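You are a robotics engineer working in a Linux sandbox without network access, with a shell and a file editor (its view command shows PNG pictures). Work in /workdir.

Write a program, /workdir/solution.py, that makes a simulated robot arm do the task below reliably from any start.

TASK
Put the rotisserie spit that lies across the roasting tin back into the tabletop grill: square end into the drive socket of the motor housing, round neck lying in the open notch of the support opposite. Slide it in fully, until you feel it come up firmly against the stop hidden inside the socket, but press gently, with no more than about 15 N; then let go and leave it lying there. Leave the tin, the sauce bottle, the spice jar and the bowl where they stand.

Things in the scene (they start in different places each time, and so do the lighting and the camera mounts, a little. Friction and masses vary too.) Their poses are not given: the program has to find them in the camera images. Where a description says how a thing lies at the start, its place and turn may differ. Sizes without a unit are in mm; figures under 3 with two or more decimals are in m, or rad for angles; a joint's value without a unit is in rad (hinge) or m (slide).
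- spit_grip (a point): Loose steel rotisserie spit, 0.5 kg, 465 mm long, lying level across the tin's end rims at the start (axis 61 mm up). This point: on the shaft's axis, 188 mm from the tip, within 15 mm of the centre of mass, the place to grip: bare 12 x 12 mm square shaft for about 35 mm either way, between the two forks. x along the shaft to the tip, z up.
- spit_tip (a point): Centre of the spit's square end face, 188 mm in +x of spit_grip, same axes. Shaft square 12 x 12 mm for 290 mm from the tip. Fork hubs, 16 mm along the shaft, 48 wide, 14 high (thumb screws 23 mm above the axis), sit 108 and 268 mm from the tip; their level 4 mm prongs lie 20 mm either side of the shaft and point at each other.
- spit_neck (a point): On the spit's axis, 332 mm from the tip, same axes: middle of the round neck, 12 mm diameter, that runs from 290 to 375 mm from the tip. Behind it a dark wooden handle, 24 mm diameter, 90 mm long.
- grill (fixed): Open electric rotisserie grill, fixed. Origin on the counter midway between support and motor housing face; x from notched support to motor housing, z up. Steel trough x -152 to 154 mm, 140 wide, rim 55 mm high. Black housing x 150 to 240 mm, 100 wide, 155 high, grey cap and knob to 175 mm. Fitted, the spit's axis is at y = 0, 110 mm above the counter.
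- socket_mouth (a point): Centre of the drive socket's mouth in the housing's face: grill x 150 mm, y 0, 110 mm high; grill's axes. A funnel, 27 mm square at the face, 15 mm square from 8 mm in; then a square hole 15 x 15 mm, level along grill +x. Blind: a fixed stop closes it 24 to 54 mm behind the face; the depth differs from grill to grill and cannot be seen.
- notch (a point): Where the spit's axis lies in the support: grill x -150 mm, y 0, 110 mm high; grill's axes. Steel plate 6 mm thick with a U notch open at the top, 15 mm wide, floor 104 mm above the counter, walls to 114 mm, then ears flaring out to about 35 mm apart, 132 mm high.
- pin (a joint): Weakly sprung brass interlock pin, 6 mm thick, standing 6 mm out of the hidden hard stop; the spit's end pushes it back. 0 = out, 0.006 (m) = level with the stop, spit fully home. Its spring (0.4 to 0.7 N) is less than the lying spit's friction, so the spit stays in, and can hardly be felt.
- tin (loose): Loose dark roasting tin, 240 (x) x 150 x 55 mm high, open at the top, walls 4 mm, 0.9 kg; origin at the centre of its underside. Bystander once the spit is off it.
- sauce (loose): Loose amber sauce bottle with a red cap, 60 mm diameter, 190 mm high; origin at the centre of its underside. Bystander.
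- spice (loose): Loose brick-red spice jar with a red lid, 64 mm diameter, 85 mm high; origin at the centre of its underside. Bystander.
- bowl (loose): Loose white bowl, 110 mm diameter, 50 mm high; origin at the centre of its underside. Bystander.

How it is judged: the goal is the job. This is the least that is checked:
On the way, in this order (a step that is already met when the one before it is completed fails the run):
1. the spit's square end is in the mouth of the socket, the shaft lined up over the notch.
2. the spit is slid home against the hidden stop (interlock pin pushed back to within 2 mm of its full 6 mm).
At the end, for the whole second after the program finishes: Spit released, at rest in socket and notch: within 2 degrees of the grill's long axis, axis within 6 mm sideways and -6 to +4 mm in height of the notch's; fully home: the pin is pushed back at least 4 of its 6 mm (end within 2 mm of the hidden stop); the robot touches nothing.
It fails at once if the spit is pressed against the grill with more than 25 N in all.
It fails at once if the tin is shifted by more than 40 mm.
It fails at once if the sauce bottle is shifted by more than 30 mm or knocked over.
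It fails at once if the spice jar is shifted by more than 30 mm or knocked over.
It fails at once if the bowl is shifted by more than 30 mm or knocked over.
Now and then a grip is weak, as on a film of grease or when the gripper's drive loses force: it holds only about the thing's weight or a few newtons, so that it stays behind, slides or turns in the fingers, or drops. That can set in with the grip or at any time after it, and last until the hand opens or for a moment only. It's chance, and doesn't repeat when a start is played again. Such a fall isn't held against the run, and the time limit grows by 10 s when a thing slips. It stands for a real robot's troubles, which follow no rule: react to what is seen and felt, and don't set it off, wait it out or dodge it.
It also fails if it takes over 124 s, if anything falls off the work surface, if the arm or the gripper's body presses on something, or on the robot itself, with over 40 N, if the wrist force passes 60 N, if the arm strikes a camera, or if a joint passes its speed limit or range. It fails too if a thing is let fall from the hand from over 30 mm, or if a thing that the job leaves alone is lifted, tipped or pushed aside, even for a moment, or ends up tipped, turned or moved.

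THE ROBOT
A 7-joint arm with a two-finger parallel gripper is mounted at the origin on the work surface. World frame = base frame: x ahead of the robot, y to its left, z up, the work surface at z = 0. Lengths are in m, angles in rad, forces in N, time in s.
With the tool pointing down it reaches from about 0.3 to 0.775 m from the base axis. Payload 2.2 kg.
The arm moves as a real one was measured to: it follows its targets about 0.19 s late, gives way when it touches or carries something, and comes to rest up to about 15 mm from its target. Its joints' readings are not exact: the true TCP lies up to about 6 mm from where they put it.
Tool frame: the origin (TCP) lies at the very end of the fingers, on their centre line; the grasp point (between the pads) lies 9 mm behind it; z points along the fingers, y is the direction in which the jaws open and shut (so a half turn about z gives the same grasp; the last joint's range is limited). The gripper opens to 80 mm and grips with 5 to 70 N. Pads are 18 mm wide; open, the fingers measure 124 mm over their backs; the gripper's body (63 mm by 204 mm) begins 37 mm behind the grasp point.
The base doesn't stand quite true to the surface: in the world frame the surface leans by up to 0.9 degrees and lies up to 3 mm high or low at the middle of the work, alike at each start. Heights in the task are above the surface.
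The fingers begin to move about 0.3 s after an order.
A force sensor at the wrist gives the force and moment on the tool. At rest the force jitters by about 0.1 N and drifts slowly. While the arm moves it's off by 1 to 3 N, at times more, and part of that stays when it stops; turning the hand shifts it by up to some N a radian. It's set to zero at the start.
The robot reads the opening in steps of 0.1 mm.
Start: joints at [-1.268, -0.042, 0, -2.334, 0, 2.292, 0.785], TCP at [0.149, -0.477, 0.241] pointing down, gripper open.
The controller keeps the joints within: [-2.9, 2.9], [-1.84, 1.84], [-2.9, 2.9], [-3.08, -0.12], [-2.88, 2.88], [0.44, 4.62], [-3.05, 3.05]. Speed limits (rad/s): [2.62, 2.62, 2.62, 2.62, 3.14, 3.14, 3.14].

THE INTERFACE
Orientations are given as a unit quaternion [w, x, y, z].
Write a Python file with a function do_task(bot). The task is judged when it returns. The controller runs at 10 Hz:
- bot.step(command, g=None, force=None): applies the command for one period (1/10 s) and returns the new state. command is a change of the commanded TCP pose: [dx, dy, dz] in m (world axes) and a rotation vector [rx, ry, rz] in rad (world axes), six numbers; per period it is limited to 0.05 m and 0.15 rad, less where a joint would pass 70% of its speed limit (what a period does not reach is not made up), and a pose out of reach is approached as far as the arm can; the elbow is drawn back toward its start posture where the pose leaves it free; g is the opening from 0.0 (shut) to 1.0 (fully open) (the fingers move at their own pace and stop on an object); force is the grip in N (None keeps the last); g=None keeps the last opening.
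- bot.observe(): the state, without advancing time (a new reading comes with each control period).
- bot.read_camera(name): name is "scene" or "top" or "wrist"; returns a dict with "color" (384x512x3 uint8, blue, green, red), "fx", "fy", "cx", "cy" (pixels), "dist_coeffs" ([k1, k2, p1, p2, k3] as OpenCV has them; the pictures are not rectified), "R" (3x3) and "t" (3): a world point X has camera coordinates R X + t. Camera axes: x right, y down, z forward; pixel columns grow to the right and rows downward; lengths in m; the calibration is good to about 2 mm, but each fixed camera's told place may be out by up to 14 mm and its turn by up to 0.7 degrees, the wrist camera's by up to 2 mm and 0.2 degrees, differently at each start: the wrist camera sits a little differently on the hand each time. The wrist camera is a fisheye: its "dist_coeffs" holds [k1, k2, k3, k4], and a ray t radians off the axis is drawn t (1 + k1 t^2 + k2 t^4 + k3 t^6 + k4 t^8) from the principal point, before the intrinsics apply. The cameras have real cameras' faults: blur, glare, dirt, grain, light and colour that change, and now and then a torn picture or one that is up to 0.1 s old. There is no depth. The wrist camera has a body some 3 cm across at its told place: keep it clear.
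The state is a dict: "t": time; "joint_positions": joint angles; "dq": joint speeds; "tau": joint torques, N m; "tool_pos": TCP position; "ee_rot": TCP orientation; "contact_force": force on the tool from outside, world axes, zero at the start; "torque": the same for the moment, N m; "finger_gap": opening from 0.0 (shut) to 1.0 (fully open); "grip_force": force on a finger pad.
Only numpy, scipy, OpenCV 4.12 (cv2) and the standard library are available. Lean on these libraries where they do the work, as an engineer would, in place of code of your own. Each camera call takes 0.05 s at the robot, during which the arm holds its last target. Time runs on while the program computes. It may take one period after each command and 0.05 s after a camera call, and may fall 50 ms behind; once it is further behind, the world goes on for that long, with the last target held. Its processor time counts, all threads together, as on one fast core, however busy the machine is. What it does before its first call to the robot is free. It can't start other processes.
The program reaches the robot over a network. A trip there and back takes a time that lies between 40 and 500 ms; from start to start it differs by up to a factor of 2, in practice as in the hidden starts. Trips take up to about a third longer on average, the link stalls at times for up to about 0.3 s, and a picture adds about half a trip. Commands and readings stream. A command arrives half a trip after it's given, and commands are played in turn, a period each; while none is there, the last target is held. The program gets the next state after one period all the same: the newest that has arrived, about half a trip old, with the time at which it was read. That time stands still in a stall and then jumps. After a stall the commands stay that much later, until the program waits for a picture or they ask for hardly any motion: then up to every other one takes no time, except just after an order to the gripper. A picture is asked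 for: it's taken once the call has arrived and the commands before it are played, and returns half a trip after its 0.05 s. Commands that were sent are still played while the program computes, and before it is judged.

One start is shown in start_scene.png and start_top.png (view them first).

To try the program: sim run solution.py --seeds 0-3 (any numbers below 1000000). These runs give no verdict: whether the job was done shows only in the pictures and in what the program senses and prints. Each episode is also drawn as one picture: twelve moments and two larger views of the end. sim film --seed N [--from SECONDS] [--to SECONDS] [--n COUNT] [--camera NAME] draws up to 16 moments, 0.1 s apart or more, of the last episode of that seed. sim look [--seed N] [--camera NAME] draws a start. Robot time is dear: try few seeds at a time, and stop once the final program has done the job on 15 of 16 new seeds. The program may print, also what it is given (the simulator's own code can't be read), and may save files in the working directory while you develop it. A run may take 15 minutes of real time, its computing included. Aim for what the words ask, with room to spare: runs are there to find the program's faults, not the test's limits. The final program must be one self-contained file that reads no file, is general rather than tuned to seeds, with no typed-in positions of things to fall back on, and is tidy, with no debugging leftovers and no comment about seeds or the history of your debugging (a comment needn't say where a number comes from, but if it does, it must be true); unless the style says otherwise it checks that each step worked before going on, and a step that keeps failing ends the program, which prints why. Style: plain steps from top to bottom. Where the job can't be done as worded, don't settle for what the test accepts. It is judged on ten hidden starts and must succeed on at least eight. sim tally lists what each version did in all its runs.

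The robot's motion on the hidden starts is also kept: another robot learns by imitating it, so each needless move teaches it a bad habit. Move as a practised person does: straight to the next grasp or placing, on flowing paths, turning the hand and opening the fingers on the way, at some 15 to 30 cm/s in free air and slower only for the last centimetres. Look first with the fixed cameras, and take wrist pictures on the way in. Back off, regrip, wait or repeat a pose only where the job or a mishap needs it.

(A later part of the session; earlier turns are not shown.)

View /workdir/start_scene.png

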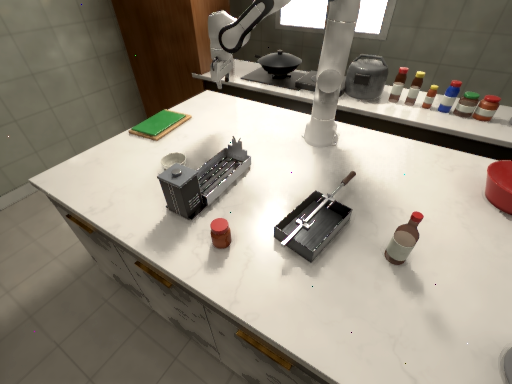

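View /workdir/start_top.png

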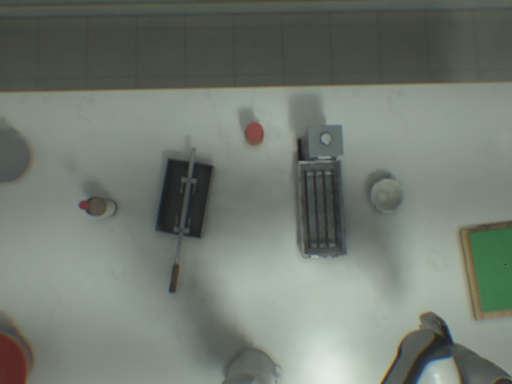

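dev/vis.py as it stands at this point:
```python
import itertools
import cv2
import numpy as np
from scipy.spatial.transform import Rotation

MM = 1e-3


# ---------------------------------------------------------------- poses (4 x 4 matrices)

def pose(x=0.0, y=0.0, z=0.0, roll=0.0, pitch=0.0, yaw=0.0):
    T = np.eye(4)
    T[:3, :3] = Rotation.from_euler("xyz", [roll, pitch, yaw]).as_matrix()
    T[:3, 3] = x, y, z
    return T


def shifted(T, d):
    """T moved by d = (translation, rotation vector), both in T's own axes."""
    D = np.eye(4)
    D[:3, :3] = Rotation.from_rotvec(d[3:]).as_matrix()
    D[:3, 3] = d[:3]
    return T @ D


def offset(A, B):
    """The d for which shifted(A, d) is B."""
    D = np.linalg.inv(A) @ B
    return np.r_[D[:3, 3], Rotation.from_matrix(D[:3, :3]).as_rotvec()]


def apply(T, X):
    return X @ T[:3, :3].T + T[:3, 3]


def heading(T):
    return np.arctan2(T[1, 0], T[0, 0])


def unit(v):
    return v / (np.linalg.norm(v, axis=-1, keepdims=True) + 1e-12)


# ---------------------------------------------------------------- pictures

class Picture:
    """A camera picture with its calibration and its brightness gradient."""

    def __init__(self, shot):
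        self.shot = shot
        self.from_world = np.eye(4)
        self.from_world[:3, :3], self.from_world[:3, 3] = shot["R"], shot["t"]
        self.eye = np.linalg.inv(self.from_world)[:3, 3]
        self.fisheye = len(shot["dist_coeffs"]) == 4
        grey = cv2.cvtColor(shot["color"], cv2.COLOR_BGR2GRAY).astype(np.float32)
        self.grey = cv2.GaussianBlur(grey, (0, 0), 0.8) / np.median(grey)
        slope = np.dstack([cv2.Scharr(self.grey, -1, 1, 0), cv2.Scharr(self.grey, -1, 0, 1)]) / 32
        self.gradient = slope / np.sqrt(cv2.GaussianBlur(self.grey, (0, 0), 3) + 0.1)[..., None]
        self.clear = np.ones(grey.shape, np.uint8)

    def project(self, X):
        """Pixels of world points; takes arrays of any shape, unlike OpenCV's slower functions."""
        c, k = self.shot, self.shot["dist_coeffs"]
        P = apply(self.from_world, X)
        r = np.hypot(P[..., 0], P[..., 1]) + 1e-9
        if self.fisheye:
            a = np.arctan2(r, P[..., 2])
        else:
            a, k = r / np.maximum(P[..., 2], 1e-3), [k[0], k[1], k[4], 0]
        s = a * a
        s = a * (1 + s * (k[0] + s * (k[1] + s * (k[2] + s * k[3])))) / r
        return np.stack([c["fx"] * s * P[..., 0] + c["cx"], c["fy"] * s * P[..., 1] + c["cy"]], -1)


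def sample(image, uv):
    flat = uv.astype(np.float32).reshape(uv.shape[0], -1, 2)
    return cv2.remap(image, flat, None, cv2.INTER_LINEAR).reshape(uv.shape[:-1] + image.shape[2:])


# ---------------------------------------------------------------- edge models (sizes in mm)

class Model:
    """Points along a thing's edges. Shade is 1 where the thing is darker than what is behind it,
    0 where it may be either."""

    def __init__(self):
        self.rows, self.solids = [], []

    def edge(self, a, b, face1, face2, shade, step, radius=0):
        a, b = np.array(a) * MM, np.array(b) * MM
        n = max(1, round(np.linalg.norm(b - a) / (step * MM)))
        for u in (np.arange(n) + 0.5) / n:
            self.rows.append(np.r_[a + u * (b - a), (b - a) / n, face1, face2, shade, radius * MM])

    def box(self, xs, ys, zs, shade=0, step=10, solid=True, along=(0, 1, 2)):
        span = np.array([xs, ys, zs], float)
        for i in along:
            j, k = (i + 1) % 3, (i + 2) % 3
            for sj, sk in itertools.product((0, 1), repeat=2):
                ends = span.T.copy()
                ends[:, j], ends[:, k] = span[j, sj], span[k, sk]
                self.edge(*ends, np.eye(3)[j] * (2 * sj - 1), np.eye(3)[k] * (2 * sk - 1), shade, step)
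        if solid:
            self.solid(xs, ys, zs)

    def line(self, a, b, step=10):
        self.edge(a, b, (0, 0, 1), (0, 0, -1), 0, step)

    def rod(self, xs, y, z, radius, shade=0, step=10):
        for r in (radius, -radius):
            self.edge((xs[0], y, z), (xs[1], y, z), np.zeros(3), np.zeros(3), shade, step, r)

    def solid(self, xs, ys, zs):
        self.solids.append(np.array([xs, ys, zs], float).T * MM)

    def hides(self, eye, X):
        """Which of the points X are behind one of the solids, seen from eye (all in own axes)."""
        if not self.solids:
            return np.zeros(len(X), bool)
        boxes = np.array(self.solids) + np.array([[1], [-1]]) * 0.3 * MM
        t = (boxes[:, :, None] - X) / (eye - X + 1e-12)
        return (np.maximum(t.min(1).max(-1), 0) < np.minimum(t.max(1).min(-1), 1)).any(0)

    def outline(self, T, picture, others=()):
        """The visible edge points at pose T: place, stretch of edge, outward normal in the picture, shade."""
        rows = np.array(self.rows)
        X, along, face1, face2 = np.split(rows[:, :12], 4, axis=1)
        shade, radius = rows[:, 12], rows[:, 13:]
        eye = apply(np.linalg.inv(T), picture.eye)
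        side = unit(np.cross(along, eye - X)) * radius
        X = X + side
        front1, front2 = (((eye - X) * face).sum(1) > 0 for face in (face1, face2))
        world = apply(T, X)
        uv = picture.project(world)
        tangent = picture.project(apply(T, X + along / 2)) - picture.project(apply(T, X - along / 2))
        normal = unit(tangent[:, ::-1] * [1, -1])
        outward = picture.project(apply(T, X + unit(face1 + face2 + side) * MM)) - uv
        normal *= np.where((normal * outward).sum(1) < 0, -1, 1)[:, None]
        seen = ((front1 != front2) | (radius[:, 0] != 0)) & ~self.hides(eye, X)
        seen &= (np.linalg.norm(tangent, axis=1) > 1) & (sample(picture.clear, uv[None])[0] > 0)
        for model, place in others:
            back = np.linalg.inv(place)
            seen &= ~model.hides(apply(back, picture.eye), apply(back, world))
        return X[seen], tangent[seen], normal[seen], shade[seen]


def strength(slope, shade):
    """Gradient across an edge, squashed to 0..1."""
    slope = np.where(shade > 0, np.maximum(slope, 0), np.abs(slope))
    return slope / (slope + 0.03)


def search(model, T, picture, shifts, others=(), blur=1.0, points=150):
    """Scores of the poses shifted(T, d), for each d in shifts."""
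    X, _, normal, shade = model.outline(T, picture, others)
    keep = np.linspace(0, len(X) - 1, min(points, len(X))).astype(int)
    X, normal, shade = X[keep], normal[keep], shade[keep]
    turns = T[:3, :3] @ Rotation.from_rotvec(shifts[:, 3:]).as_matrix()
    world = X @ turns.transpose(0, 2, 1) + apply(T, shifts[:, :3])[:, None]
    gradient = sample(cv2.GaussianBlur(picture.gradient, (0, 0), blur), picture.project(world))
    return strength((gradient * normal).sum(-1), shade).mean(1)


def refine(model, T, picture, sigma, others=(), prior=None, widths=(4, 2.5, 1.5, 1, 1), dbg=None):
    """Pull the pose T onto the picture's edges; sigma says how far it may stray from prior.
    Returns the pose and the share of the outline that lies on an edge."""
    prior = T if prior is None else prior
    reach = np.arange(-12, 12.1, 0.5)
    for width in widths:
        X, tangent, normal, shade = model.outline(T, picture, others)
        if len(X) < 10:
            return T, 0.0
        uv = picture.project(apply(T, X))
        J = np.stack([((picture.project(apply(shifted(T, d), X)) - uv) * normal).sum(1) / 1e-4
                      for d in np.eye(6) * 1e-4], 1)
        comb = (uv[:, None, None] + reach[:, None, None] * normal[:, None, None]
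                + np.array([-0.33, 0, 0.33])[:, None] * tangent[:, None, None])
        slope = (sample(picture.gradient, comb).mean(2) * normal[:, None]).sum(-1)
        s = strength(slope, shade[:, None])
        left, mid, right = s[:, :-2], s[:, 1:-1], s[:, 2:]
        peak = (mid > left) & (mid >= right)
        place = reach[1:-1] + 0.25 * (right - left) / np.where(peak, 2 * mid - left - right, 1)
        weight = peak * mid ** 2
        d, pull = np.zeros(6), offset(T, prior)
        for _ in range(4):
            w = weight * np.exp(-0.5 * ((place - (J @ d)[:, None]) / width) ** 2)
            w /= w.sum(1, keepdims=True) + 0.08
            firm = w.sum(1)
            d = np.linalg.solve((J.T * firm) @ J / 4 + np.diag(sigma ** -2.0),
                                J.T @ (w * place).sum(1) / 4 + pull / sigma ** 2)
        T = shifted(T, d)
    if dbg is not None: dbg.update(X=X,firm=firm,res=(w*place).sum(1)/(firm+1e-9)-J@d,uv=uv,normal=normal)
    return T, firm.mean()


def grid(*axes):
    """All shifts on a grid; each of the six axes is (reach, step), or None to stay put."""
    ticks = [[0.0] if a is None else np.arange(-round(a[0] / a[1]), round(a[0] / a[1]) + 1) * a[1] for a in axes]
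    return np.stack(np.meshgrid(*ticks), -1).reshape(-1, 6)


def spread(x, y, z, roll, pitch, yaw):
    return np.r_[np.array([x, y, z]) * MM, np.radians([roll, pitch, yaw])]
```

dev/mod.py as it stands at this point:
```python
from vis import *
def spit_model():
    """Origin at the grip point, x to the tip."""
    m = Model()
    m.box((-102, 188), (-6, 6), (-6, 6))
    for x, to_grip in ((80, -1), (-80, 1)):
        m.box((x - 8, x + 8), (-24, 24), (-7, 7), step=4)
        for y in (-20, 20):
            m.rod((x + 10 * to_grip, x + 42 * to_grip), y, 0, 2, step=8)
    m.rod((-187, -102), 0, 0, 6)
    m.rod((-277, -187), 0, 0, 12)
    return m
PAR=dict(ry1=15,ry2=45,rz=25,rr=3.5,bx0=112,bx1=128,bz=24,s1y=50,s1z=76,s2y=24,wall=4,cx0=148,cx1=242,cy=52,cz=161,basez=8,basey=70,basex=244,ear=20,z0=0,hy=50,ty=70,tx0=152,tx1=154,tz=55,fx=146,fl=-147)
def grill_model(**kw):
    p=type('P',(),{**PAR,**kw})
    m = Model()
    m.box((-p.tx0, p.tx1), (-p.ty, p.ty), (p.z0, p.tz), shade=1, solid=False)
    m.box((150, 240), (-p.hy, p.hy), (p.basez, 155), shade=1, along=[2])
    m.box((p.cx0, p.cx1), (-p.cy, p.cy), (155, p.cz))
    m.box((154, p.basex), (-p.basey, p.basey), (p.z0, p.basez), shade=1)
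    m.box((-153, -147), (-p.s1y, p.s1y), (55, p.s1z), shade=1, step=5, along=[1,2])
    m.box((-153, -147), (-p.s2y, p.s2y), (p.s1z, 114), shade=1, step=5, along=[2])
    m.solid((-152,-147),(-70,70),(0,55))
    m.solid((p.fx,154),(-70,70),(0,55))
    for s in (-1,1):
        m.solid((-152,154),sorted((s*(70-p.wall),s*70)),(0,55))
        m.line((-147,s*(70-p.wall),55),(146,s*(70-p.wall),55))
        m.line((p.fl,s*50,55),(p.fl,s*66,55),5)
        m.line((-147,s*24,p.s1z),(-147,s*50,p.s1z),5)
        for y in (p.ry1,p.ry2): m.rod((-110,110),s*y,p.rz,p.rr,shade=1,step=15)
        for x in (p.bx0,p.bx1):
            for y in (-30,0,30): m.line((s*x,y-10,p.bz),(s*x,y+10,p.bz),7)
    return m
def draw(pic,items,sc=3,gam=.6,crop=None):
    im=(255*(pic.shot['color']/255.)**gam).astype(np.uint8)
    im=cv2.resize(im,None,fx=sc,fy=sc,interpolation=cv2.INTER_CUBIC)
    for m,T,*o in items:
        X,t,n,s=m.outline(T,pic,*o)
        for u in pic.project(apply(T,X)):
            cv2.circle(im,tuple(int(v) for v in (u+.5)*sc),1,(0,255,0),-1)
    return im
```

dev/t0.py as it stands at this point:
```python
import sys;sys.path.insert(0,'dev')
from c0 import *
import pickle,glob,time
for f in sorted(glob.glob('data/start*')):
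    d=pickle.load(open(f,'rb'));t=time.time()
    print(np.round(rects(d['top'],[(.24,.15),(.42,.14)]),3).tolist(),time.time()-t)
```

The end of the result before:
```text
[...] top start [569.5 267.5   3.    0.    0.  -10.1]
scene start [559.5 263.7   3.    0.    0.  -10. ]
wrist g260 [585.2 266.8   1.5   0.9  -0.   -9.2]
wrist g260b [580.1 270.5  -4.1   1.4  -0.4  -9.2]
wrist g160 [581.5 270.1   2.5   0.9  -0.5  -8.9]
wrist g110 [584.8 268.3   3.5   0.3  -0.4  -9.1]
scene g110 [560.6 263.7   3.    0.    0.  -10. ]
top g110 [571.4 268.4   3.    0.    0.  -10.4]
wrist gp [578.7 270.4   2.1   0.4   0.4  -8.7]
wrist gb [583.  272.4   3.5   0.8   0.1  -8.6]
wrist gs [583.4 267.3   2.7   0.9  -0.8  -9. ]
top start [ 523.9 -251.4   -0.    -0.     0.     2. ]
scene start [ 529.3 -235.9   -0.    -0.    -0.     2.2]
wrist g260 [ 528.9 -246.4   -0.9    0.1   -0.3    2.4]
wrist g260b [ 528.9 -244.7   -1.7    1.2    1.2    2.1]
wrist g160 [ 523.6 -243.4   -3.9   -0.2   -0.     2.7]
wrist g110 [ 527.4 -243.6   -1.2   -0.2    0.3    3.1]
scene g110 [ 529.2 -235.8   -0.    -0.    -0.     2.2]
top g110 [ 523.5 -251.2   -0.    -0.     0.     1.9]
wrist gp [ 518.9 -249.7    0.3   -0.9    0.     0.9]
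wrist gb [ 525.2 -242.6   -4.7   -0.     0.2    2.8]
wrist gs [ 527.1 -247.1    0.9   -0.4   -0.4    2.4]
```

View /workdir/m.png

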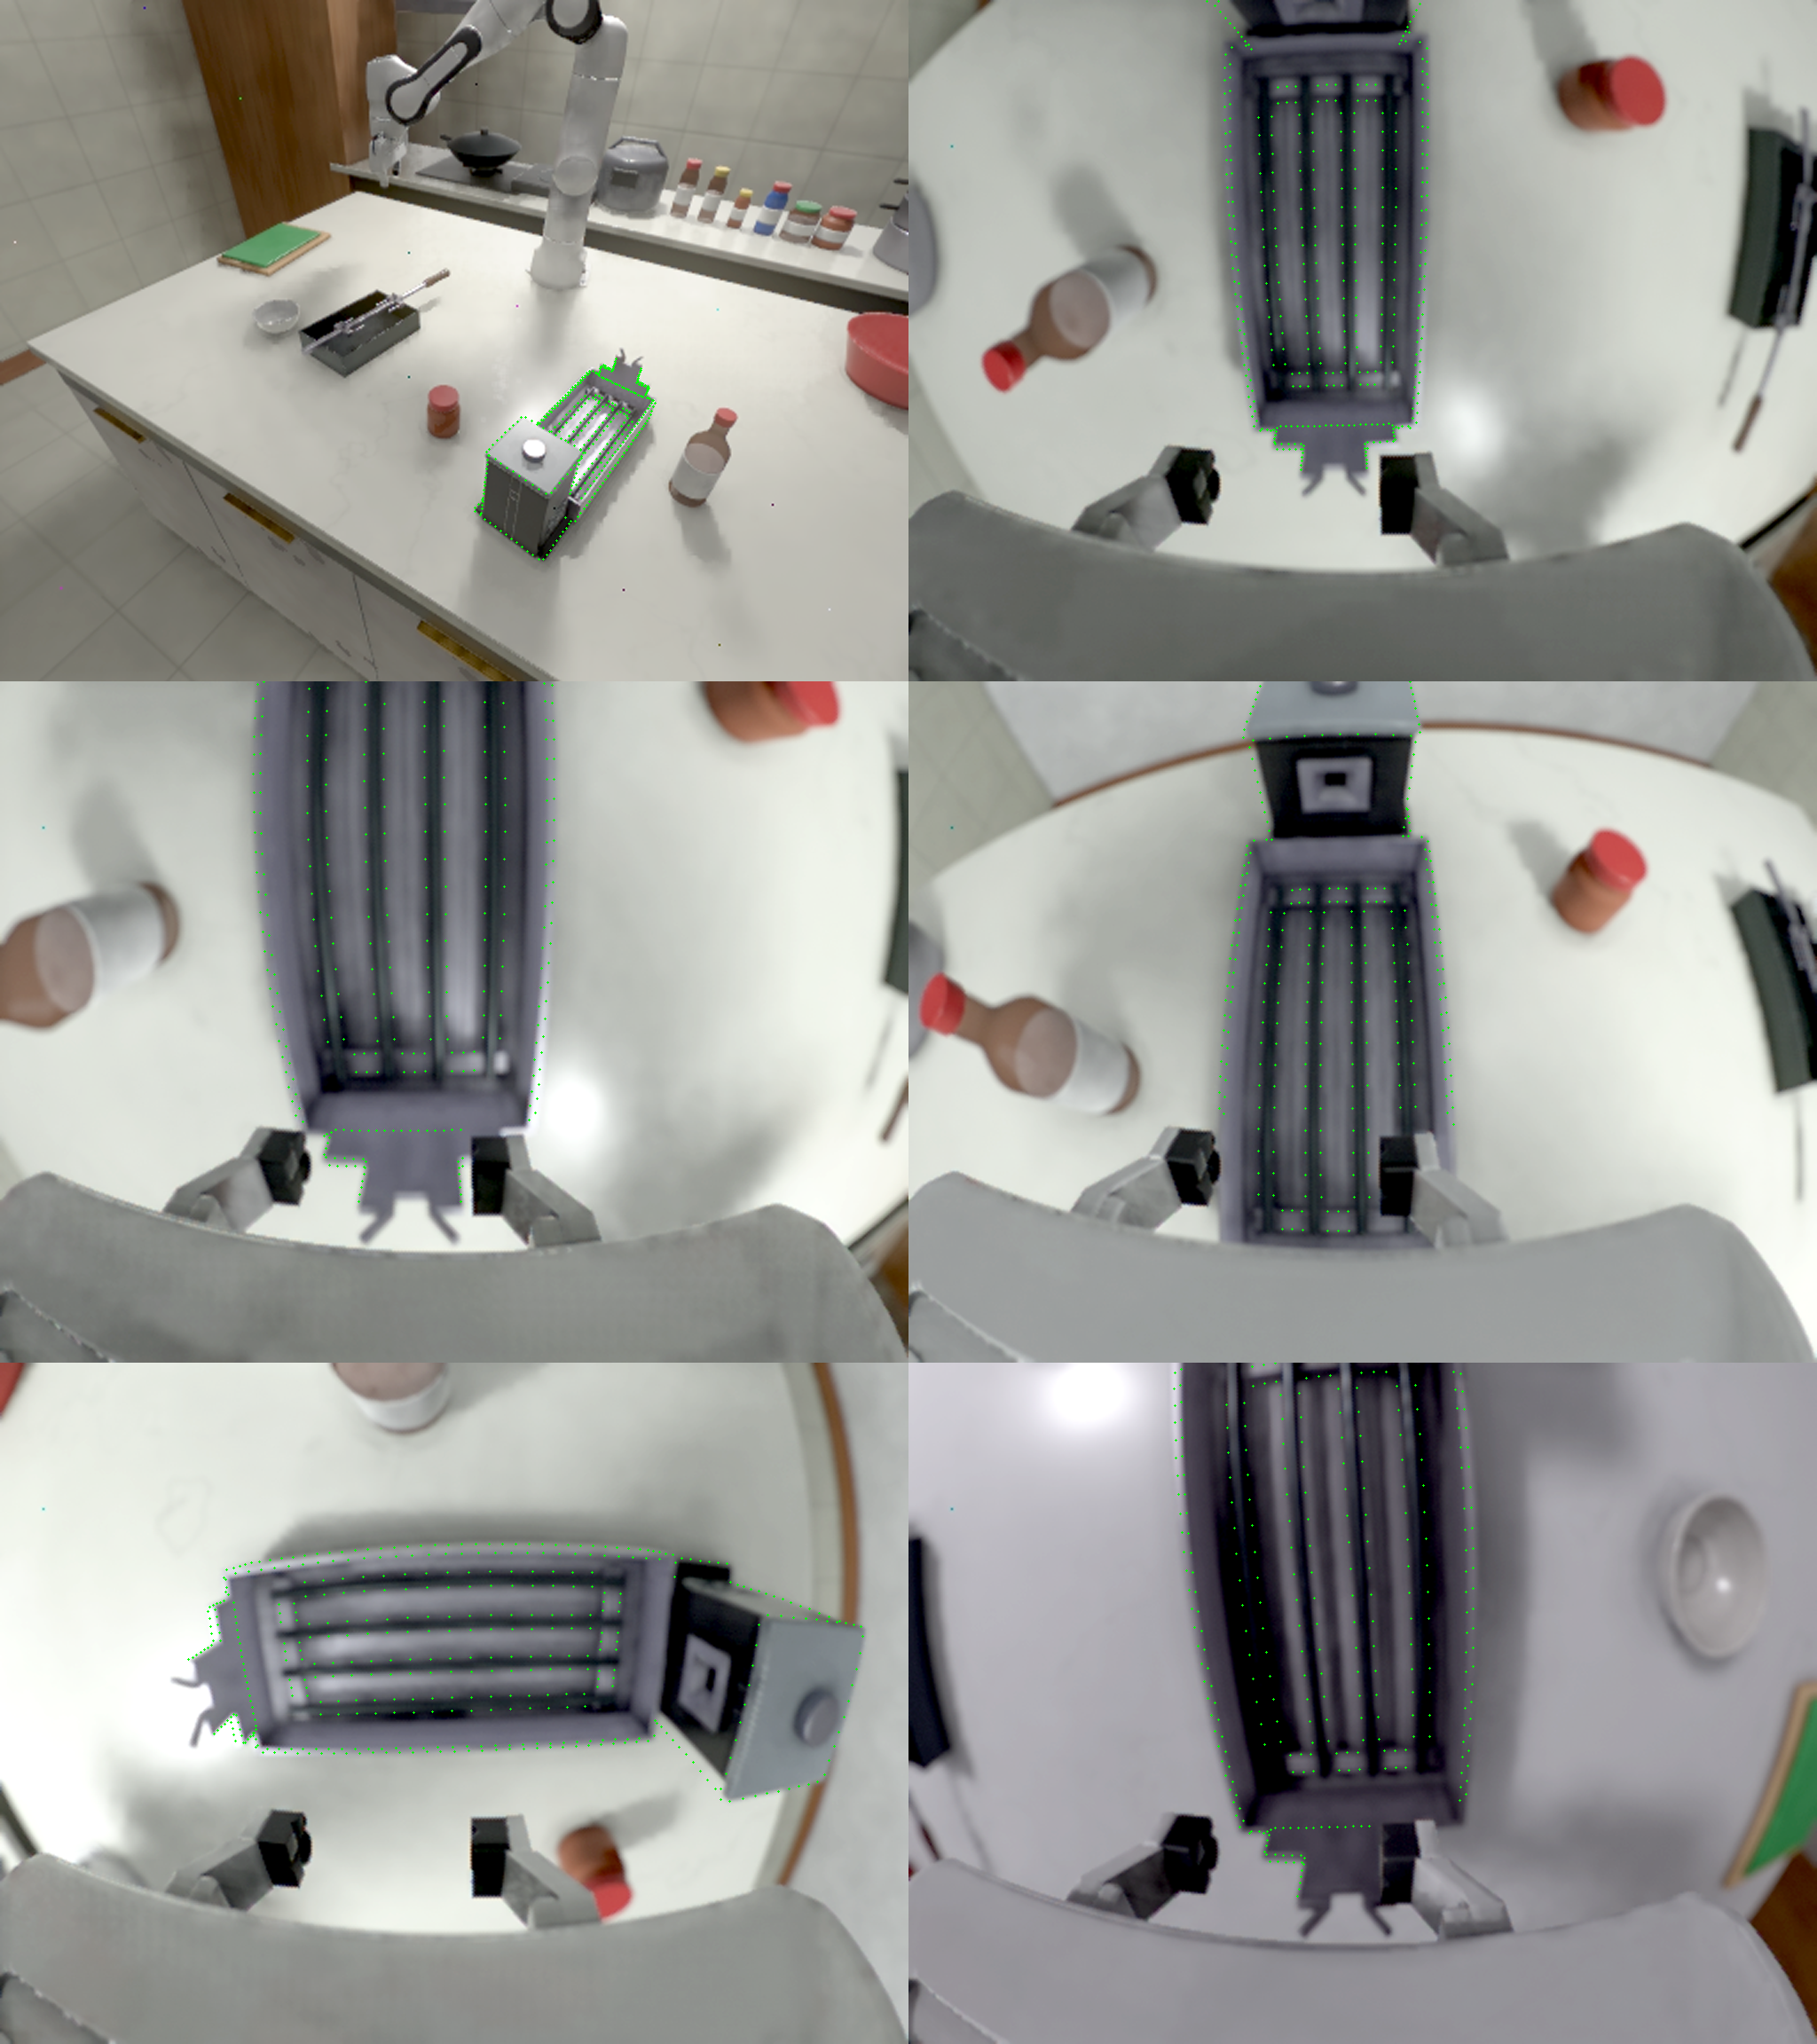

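```bash
cd /workdir; cat >> dev/t3.py <<'E'
def ortho(p,T,f,ar,br,s):
    a=np.arange(ar[0],ar[1],1/s);b=np.arange(br[0],br[1],1/s);A,B=np.meshgrid(a,b)
    im=sample((255*(p.shot['color']/255.)**.5).astype(np.uint8),p.project(apply(T,np.stack(f(A,B),-1)*1e-3)))
    for x in range(ar[0],ar[1],10):
        for y in range(br[0],br[1],10): cv2.circle(im,(int((x-ar[0])*s),int((y-br[0])*s)),1,(0,0,255) if x%50==0 or y%50==0 else (0,255,0),-1)
    return im
mont([ortho(v[0],v[1],lambda A,B:(A*0+150,A,-B),(-80,80),(-180,-20),5) for v in V if v[0].shot['tag'] in('gp','gs')],'m.png',2)
E
sed -i 's/range(3):/range(1):/' dev/t3.py; python3 dev/t3.py >/dev/null
```

View /workdir/m.png

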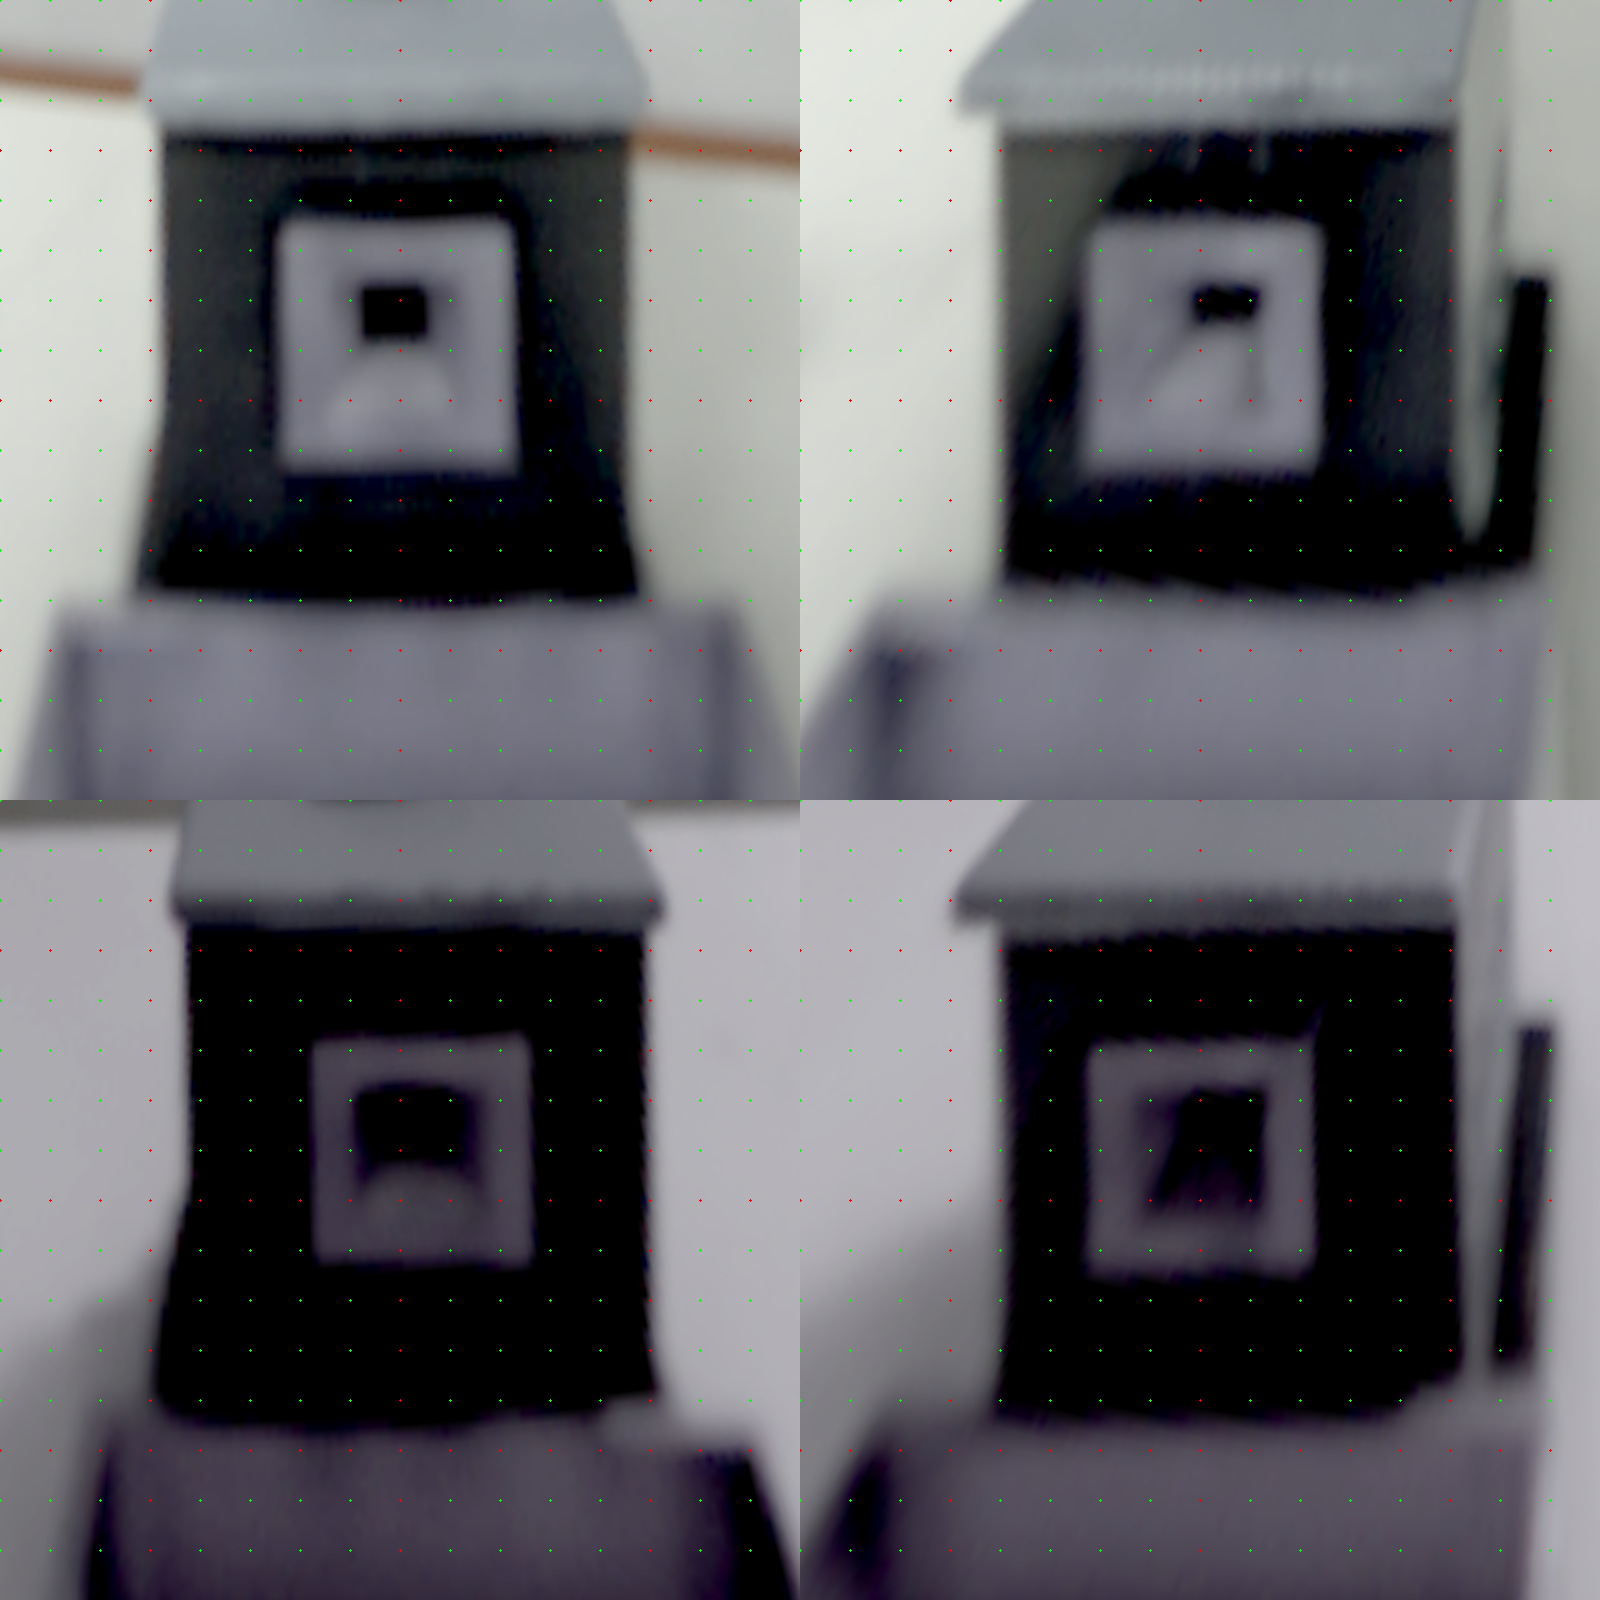

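```bash
cd /workdir; python3 - <<'E'
v=open('dev/vis.py').read()
v=v.replace("widths=(4, 2.5, 1.5, 1, 1), dbg=None","widths=(2.5, 1.5, 1, 1)")
v='\n'.join(l for l in v.split('\n') if 'dbg' not in l)
v+='''

def spit_model():
    """Origin at the grip point, x to the tip."""
    m = Model()
    m.box((-102, 188), (-6, 6), (-6, 6))
    for end in (-1, 1):
        m.box((80 * end - 8, 80 * end + 8), (-24, 24), (-7, 7), step=4)
        for y in (-20, 20):
            m.rod((38 * end, 70 * end), y, 0, 2, step=8)
    m.rod((-187, -102), 0, 0, 6)
    m.rod((-277, -187), 0, 0, 12)
    return m


def grill_model():
    m = Model()
    m.box((-152, 154), (-70, 70), (4, 55), shade=1, solid=False)
    m.box((150, 240), (-50, 50), (55, 155), shade=1, step=5, along=[2])
    m.box((149, 242), (-52, 52), (155, 161))
    m.box((154, 243), (-66, 66), (0, 5), shade=1)
    m.box((-153, -147), (-50, 50), (55, 79), shade=1, step=5, along=[1, 2])
    m.box((-153, -147), (-24, 24), (79, 114), shade=1, step=5, along=[2])
    m.solid((-152, -148), (-70, 70), (0, 55))
    m.solid((150, 240), (-50, 50), (0, 55))
    m.line((150, -50, 55), (150, 50, 55), 5)
    for s in (-1, 1):
        m.solid((-152, 154), sorted((66 * s, 70 * s)), (0, 55))
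        m.line((-148, 66 * s, 55), (150, 66 * s, 55))
        m.line((150, 23.5 * s, 87), (150, 23.5 * s, 133), 3)
        m.line((150, -23, 110 + 23.5 * s), (150, 23, 110 + 23.5 * s), 3)
        for y in (15, 45):
            m.rod((-110, 110), y * s, 25, 4, shade=1, step=30)
    return m


def hand_model(gap):
    m = Model()
    m.solid((-24, 24), (-102, 102), (-85, -46))
    for s in (-1, 1):
        m.solid((-12, 12), sorted((s * (gap * 40 - 1), s * (gap * 40 + 22))), (-46, 1))
    return m


SPIT, GRILL = spit_model(), grill_model()


def rectangles(picture, length, width, count):
    """Level poses of the likeliest dark rectangles at the height of the rims, in the top picture."""
    n, cell = 260, 4 * MM
    ticks = (np.arange(n) - n / 2) * cell
    x, y = np.meshgrid(ticks + picture.eye[0], ticks + picture.eye[1])
    plan = sample(np.log(picture.grey + 0.06), picture.project(np.dstack([x, y, np.full_like(x, 55 * MM)])))
    a, b = round(length * MM / cell / 2), round(width * MM / cell / 2)
    found = []
    for angle in range(-90, 90, 3):
        M = cv2.getRotationMatrix2D((n / 2, n / 2), angle, 1)
        turned = cv2.warpAffine(plan, M, (n, n), borderMode=cv2.BORDER_REPLICATE)
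        ends = cv2.blur(np.clip(cv2.Sobel(turned, -1, 1, 0, ksize=5), -8, 8), (1, 2 * b + 1))
        sides = cv2.blur(np.clip(cv2.Sobel(turned, -1, 0, 1, ksize=5), -8, 8), (2 * a + 1, 1))
        score = (np.roll(sides, -b, 0) - np.roll(sides, b, 0)) * a + (np.roll(ends, -a, 1) - np.roll(ends, a, 1)) * b
        for _ in range(count):
            _, best, _, at = cv2.minMaxLoc(score)
            cv2.circle(score, at, 25, 0, -1)
            xy = (cv2.invertAffineTransform(M) @ [*at, 1] - n / 2) * cell + picture.eye[:2]
            found.append((best, pose(*xy, yaw=np.radians(angle))))
    kept = []
    for _, T in sorted(found, key=lambda f: -f[0]):
        if all(np.linalg.norm(T[:3, 3] - K[:3, 3]) > 0.12 for K in kept):
            kept.append(T)
    return kept[:count]


def fit(model, T, picture, shifts, sigma, others=(), blur=1.0, points=150):
    """Best pose near T: a search over shifts, then a fine fit. Returns the pose and its quality."""
    start = shifted(T, shifts[search(model, T, picture, shifts, others, blur, points).argmax()])
    return refine(model, start, picture, sigma, others, prior=T)


def survey(model, size, height, top, scene):
    """Find a level thing that stands on or consists of a dark rectangle, with both fixed cameras."""
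    level = spread(50, 50, 0.1, 0.01, 0.01, 10)
    results = []
    for rectangle in rectangles(top, *size, count=2):
        for yaw in (0, np.pi):
            A, a = fit(model, rectangle @ pose(z=height, yaw=yaw), top,
                       grid((72, 6), (28, 4), None, None, None, (8, 2)), level, points=100)
            B, b = fit(model, A, scene, grid((36, 4), (36, 4), None, None, None, None), level, points=100)
            results.append(((a + b) / 2, shifted(A, offset(A, B) / 3)))
    quality, T = max(results, key=lambda r: r[0])
    return T, quality
'''
v=v.replace("return np.stack(np.meshgrid(*ticks), -1).reshape(-1, 6)","return np.stack(np.meshgrid(*ticks), -1).reshape(-1, 6) * spread(1, 1, 1, 1, 1, 1)")
open('dev/p1.py','w').write(v)
E
cat > dev/p2.py <<'E'


# ---------------------------------------------------------------- the arm

TILT = np.radians(33)
GRASP = pose(pitch=-TILT) @ pose(roll=np.pi) @ pose(z=9 * MM)    # the TCP in the spit's frame
LEVER = 0.2


def difference(A, B):
    """A - B in world axes: translation, rotation vector."""
    return np.r_[A[:3, 3] - B[:3, 3], Rotation.from_matrix(A[:3, :3] @ B[:3, :3].T).as_rotvec()]


def plus(T, d):
    out = T.copy()
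    out[:3, 3] += d[:3]
    out[:3, :3] = Rotation.from_rotvec(d[3:]).as_matrix() @ T[:3, :3]
    return out


class Arm:
    def __init__(self, bot):
        self.bot = bot
        self.read(bot.observe())
        self.goal = self.sent = self.tool
        self.trail = [self.goal]
        self.trim = np.zeros(6)

    def read(self, state):
        self.state = state
        self.tool = np.eye(4)
        self.tool[:3, :3] = Rotation.from_quat(state["ee_rot"], scalar_first=True).as_matrix()
        self.tool[:3, 3] = state["tool_pos"]
        self.force = np.array(state["contact_force"])

    def step(self, goal, g=None, force=None, learn=0.12, free=None):
        self.goal = goal
        self.trail = self.trail[-10:] + [goal]
        target = plus(goal, self.trim)
        before = self.state["t"]
        self.read(self.bot.step(difference(target, self.sent), g, force))
        self.sent = target
        if self.state["t"] > before:
            scale = np.repeat([1, LEVER], 3)
            off = np.array([difference(T, self.tool) for T in self.trail]) * scale
            legs = np.diff(off, axis=0)
            u = np.clip(-(off[:-1] * legs).sum(1) / ((legs ** 2).sum(1) + 1e-12), 0, 1)
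            near = off[:-1] + u[:, None] * legs
            error = near[np.linalg.norm(near, axis=1).argmin()]
            if free is not None:
                error[:3] -= free * (error[:3] @ free)
            calm = 1 / (1 + (np.linalg.norm(off[0] - off[-1]) / 0.1) ** 2)
            self.trim += learn * calm * np.clip(error, -0.006, 0.006) / scale
            self.trim = np.clip(self.trim * scale, -0.02, 0.02) / scale

    def move(self, goal, via=(), speed=0.25, g=None, check=None):
        start = self.goal
        knots = np.array([start[:3, 3], *via, goal[:3, 3]])
        u = np.linspace(0, 1, 100)
        path = BPoly(knots[:, None], [0, 1])(u)
        turn = difference(goal, start)[3:]
        length = np.r_[0, np.linalg.norm(np.diff(path, axis=0), axis=1).cumsum()] + u * 1e-9
        seconds = max(length[-1] / speed + 0.7 * min(1, length[-1] / 0.08) ** 0.5, np.linalg.norm(turn) / 0.5, 0.3)
        n = int(np.ceil(seconds * 10))
        t = (np.arange(n) + 0.5) / n
        pace = np.sin(np.minimum(np.minimum(t, 1 - t) * seconds / 0.8, 1) * np.pi / 2)
        for w in np.interp(pace.cumsum() / pace.sum() * length[-1], length, u):
            T = plus(start, np.r_[0, 0, 0, turn * w * w * (3 - 2 * w)])
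            T[:3, 3] = [np.interp(w, u, c) for c in path.T]
            self.step(T, g)
            if check: check()

    def come_to_rest(self):
        for _ in range(15):
            before, t = self.tool, self.state["t"]
            self.step(self.goal)
            moved = np.linalg.norm(difference(self.tool, before)[:3])
            if self.state["t"] > t and moved < 0.06 * (self.state["t"] - t) and np.linalg.norm(difference(self.tool, self.goal)[:3]) < 0.015:
                return

    def look(self, name="wrist"):
        picture = Picture(self.bot.read_camera(name))
        self.read(self.bot.observe())
        return picture


def S(T): return np.round(np.r_[T[:3,3]*1e3,Rotation.from_matrix(T[:3,:3]).as_euler('xyz',degrees=True)],1)
def do_task(bot):
    np.set_printoptions(precision=1,suppress=True,linewidth=200)
    arm = Arm(bot)
    top, scene = arm.look("top"), arm.look("scene")
    spit, q = survey(SPIT, (240, 150), 61 * MM, top, scene); print('spit',S(spit),q)
    grill, q = survey(GRILL, (380, 140), 0, top, scene); print('grill',S(grill),q)
    hover = spit @ pose(-0.02, 0, 0.09) @ GRASP
    here = arm.goal[:3, 3]
    arm.move(hover, [np.r_[here[:2] + [0.2, 0.05], 0.28], np.r_[hover[:2, 3], 0.3]], g=0.55)
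    arm.come_to_rest()
    pic = arm.look()
    hand = [(hand_model(arm.state["finger_gap"]), arm.tool)]
    seen, q = fit(SPIT, spit, pic, grid((30, 3), (30, 2), None, None, None, (2, 1)), spread(20, 20, 4, .7, .7, 3), hand)
    print(arm.state['t'],'spit',S(seen),q)
    grill[:2, 3] += (seen - spit)[:2, 3]
    spit = seen
    arm.move(spit @ GRASP, [(spit @ pose(z=0.04) @ GRASP)[:3, 3]], speed=0.15)
    for i in range(20):
        arm.step(arm.goal); e=difference(arm.tool,arm.goal)
        if np.abs(e[:3]).max()<.003: break
    print(arm.state['t'],'at grasp',e[:3]*1e3,np.degrees(e[3:]))
    for i in range(25):
        arm.step(arm.goal,0,60,learn=0)
        if arm.state['grip_force']>40: break
    print(arm.state['t'],'gap',arm.state['finger_gap']*80,arm.state['grip_force'],arm.force)
    held = np.linalg.inv(arm.tool) @ spit
    print('held',S(GRASP@held))
    held = np.linalg.inv(GRASP)
    def tool_for(depth,up=0): return grill @ pose(0.150 - 0.188 + depth, 0, 0.110 + up) @ np.linalg.inv(held)
    goal = tool_for(-0.035, 0.065)
    here = arm.goal[:3, 3]
    side = grill[:3, 1] * (grill[:3, 1] @ (here - goal[:3, 3]))
    arm.move(goal, [here + [0, 0, 0.16], goal[:3, 3] + 0.6 * side + [0, 0, 0.02]])
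    arm.come_to_rest()
    def measure(wide):
        nonlocal held,grill
        pic = arm.look()
        tool = np.linalg.inv(pic.from_world) @ mount
        hand = [(hand_model(arm.state["finger_gap"]), tool)]
        s, q = fit(SPIT, tool @ held, pic, grid((8, 2), (2, 1), (4, 2), None, (3, 1), None), spread(6, 1.5, 3, .5, 2, .5), hand)
        held = np.linalg.inv(tool) @ s
        grill, q2 = fit(GRILL, grill, pic, grid((24, 3), (24, 2), (6,3), None, None, (2, 1)) if wide else grid(*[None]*6), spread(20, 20, 4, .7, .7, 3) if wide else spread(2,2,2,.4,.4,.4), hand+[(SPIT,s)])
        print(arm.state['t'],'held',S(GRASP@held),round(q,2),'grill',S(grill),round(q2,2),'tip',S(np.linalg.inv(grill@pose(.15,0,.11))@s@pose(.188)),arm.force,arm.state['torque']*100,arm.state['finger_gap']*80)
    mount = pic.from_world @ hand[0][1]
    mount = MOUNT
    measure(True)
    if arm.state['finger_gap']<.1: return
    goal = tool_for(-0.011, 0.002)
    arm.move(goal, [tool_for(-0.011,0.04)[:3,3]], speed=0.1)
    def tip(): return S(np.linalg.inv(grill@pose(.15,0,.11))@arm.tool@held@pose(.188))
    for i in range(12):
        arm.step(arm.goal); print('  settle',round(arm.state['t'],2),tip(),arm.force)
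    measure(False)
    f0=arm.force.copy(); depth=-0.011
    for i in range(90):
        d=tip()[0]*MM
        depth=min(depth+.002,d+.014)
        arm.step(tool_for(depth,.001),free=grill[:3,0],learn=.12 if d<.003 else 0)
        F=(arm.force-f0)@grill[:3,:3]
        if i%2==0: print('  push',round(arm.state['t'],2),round(depth*1e3,1),tip(),F)
        if F[0]<-6: 
            n=locals().get('n',0)+1
            if n>10: break
    measure(False)
    for i in range(12): arm.step(arm.goal,.5,learn=0)
    print(tip(),arm.force-f0)
    measure(False)
    arm.move(plus(arm.goal,np.r_[-.02,0,.08,0,0,0])); arm.come_to_rest(); arm.look(); arm.look('scene')
E
cat > dev/wrap.py <<'E'


import pickle as _pk, time as _tm, traceback as _tb
_real=do_task
class _Rec:
    def __init__(s,b): s.b=b; s.log=[]; s.pics=[]
    def step(s,c,g=None,force=None):
        r=s.b.step(c,g,force); s.log.append((np.array(c),g,force,r)); return r
    def observe(s): return s.b.observe()
    def read_camera(s,n):
        c=s.b.read_camera(n); s.pics.append(dict(c,name=n,s=s.b.observe(),i=len(s.log))); return c
def do_task(bot):
    r=_Rec(bot); fn=f'data/r_{_tm.time_ns()}.pkl'; print(fn)
    try: _real(r)
    except Exception: print(_tb.format_exc())
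    _pk.dump(dict(log=r.log,pics=r.pics),open(fn,'wb'))
E
python3 - <<'E'
import sys;sys.path.insert(0,'dev')
from p1 import *
import pickle,glob,time
np.set_printoptions(precision=4,suppress=True,linewidth=200)
for f in sorted(glob.glob('data/start*')):
    d=pickle.load(open(f,'rb'));t=time.time()
    top,sc=Picture(d['top']),Picture(d['scene'])
    for m,s,h in ((SPIT,(240,150),.061),(GRILL,(380,140),0)):
        T,q=survey(m,s,h,top,sc);print(T[:3,3],np.degrees(heading(T)),q,time.time()-t)
    T=np.eye(4);T[:3,:3]=Rotation.from_quat(d['s']['ee_rot'],scalar_first=True).as_matrix();T[:3,3]=d['s']['tool_pos']
    M=Picture(d['wrist']).from_world@T
print(repr(M)); print(np.linalg.inv(M)[:3,3],Rotation.from_matrix(np.linalg.inv(M)[:3,:3]).as_euler('xyz'))
for f in sorted(glob.glob('data/e1*')):
  for c in pickle.load(open(f,'rb'))['pics']:
    if c['name']=='wrist':
        T[:3,:3]=Rotation.from_quat(c['s']['ee_rot'],scalar_first=True).as_matrix();T[:3,3]=c['s']['tool_pos']
        print(offset(M,Picture(c).from_world@T)*1e3)
E
```

```text
[0.4849 0.2572 0.061 ] -10.437783091435483 0.8482214945722697 0.6777441501617432
[ 0.5261 -0.2458 -0.    ] 1.9963935740418637 0.7293408391242011 1.3672921657562256
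[ 0.4941 -0.2756  0.061 ] -10.034104716977874 0.8559791683006197 0.5661184787750244
[ 0.5665  0.2662 -0.    ] -10.046556301603554 0.7076315544295472 1.1494035720825195
[ 0.5518 -0.234   0.061 ] -9.799224529290896 0.8720687312531412 0.5652971267700195
[ 0.5359  0.2257 -0.    ] -9.384142742467816 0.7064266753532249 1.2875638008117676
[0.5442 0.2304 0.061 ] -4.311874920369988 0.8505392546015167 0.5611636638641357
[ 0.5053 -0.2224 -0.    ] 10.173203600325994 0.6793455064312639 1.237008810043335
array([[-0.001 ,  1.    , -0.0001, -0.0188],
       [-0.9301, -0.001 , -0.3673,  0.0409],
       [-0.3673, -0.0003,  0.9301,  0.1148],
       [ 0.    ,  0.    ,  0.    ,  1.    ]])
[ 0.0802  0.0189 -0.0918] [-0.3761  0.0001  1.5718]
[ 0.0261  0.0605  0.0434 -1.1541 -0.422  -0.5652]
[-0.0047  0.0379  0.0552 -1.2859 -0.4199 -0.3362]
[-0.01    0.0392  0.0201 -0.8529 -0.2702 -0.2732]
[-0.0144 -0.1181  0.0213 -0.432   0.2045  1.5416]
[-0.0049 -0.0141  0.0295 -0.1718  0.097   0.5481]
[ 0.0301  0.0363  0.0113 -0.4753  0.3786 -0.0851]
[ 0.055   0.0744  0.0019  0.0395 -0.0422  0.3147]
[ 0.079   0.1722 -0.0487  0.4211 -0.6009  0.3948]
[ 0.0176  0.0223  0.0114  0.1591 -0.1988  0.1191]
[-0.0012  0.0025 -0.0026 -0.0014  0.0017 -0.1464]
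[ 0.0415 -0.0284  0.0588 -0.839   0.5639 -0.1811]
[ 0.0577  0.0552  0.0945 -1.2753  0.9884 -0.3416]
[ 0.047   0.054   0.0337 -0.8715  0.6947 -0.3071]
[ 0.1083 -0.12    0.0409  2.1709  0.7873 -0.369 ]
[-0.0031  0.0154  0.0158  0.1125  0.0402 -0.2687]
[ 0.0126 -0.0222  0.0063  0.3227  0.1616  0.0638]
[-0.0057  0.0113  0.0023  0.2061  0.1001  0.1147]
[ 0.0834 -0.1651  0.0442 -0.1465 -0.1779 -0.5571]
[ 0.0148 -0.0209 -0.0471  0.0393  0.0647  0.0064]
[-0.0439 -0.0082  0.0074  0.2642 -0.5803 -0.2515]
```

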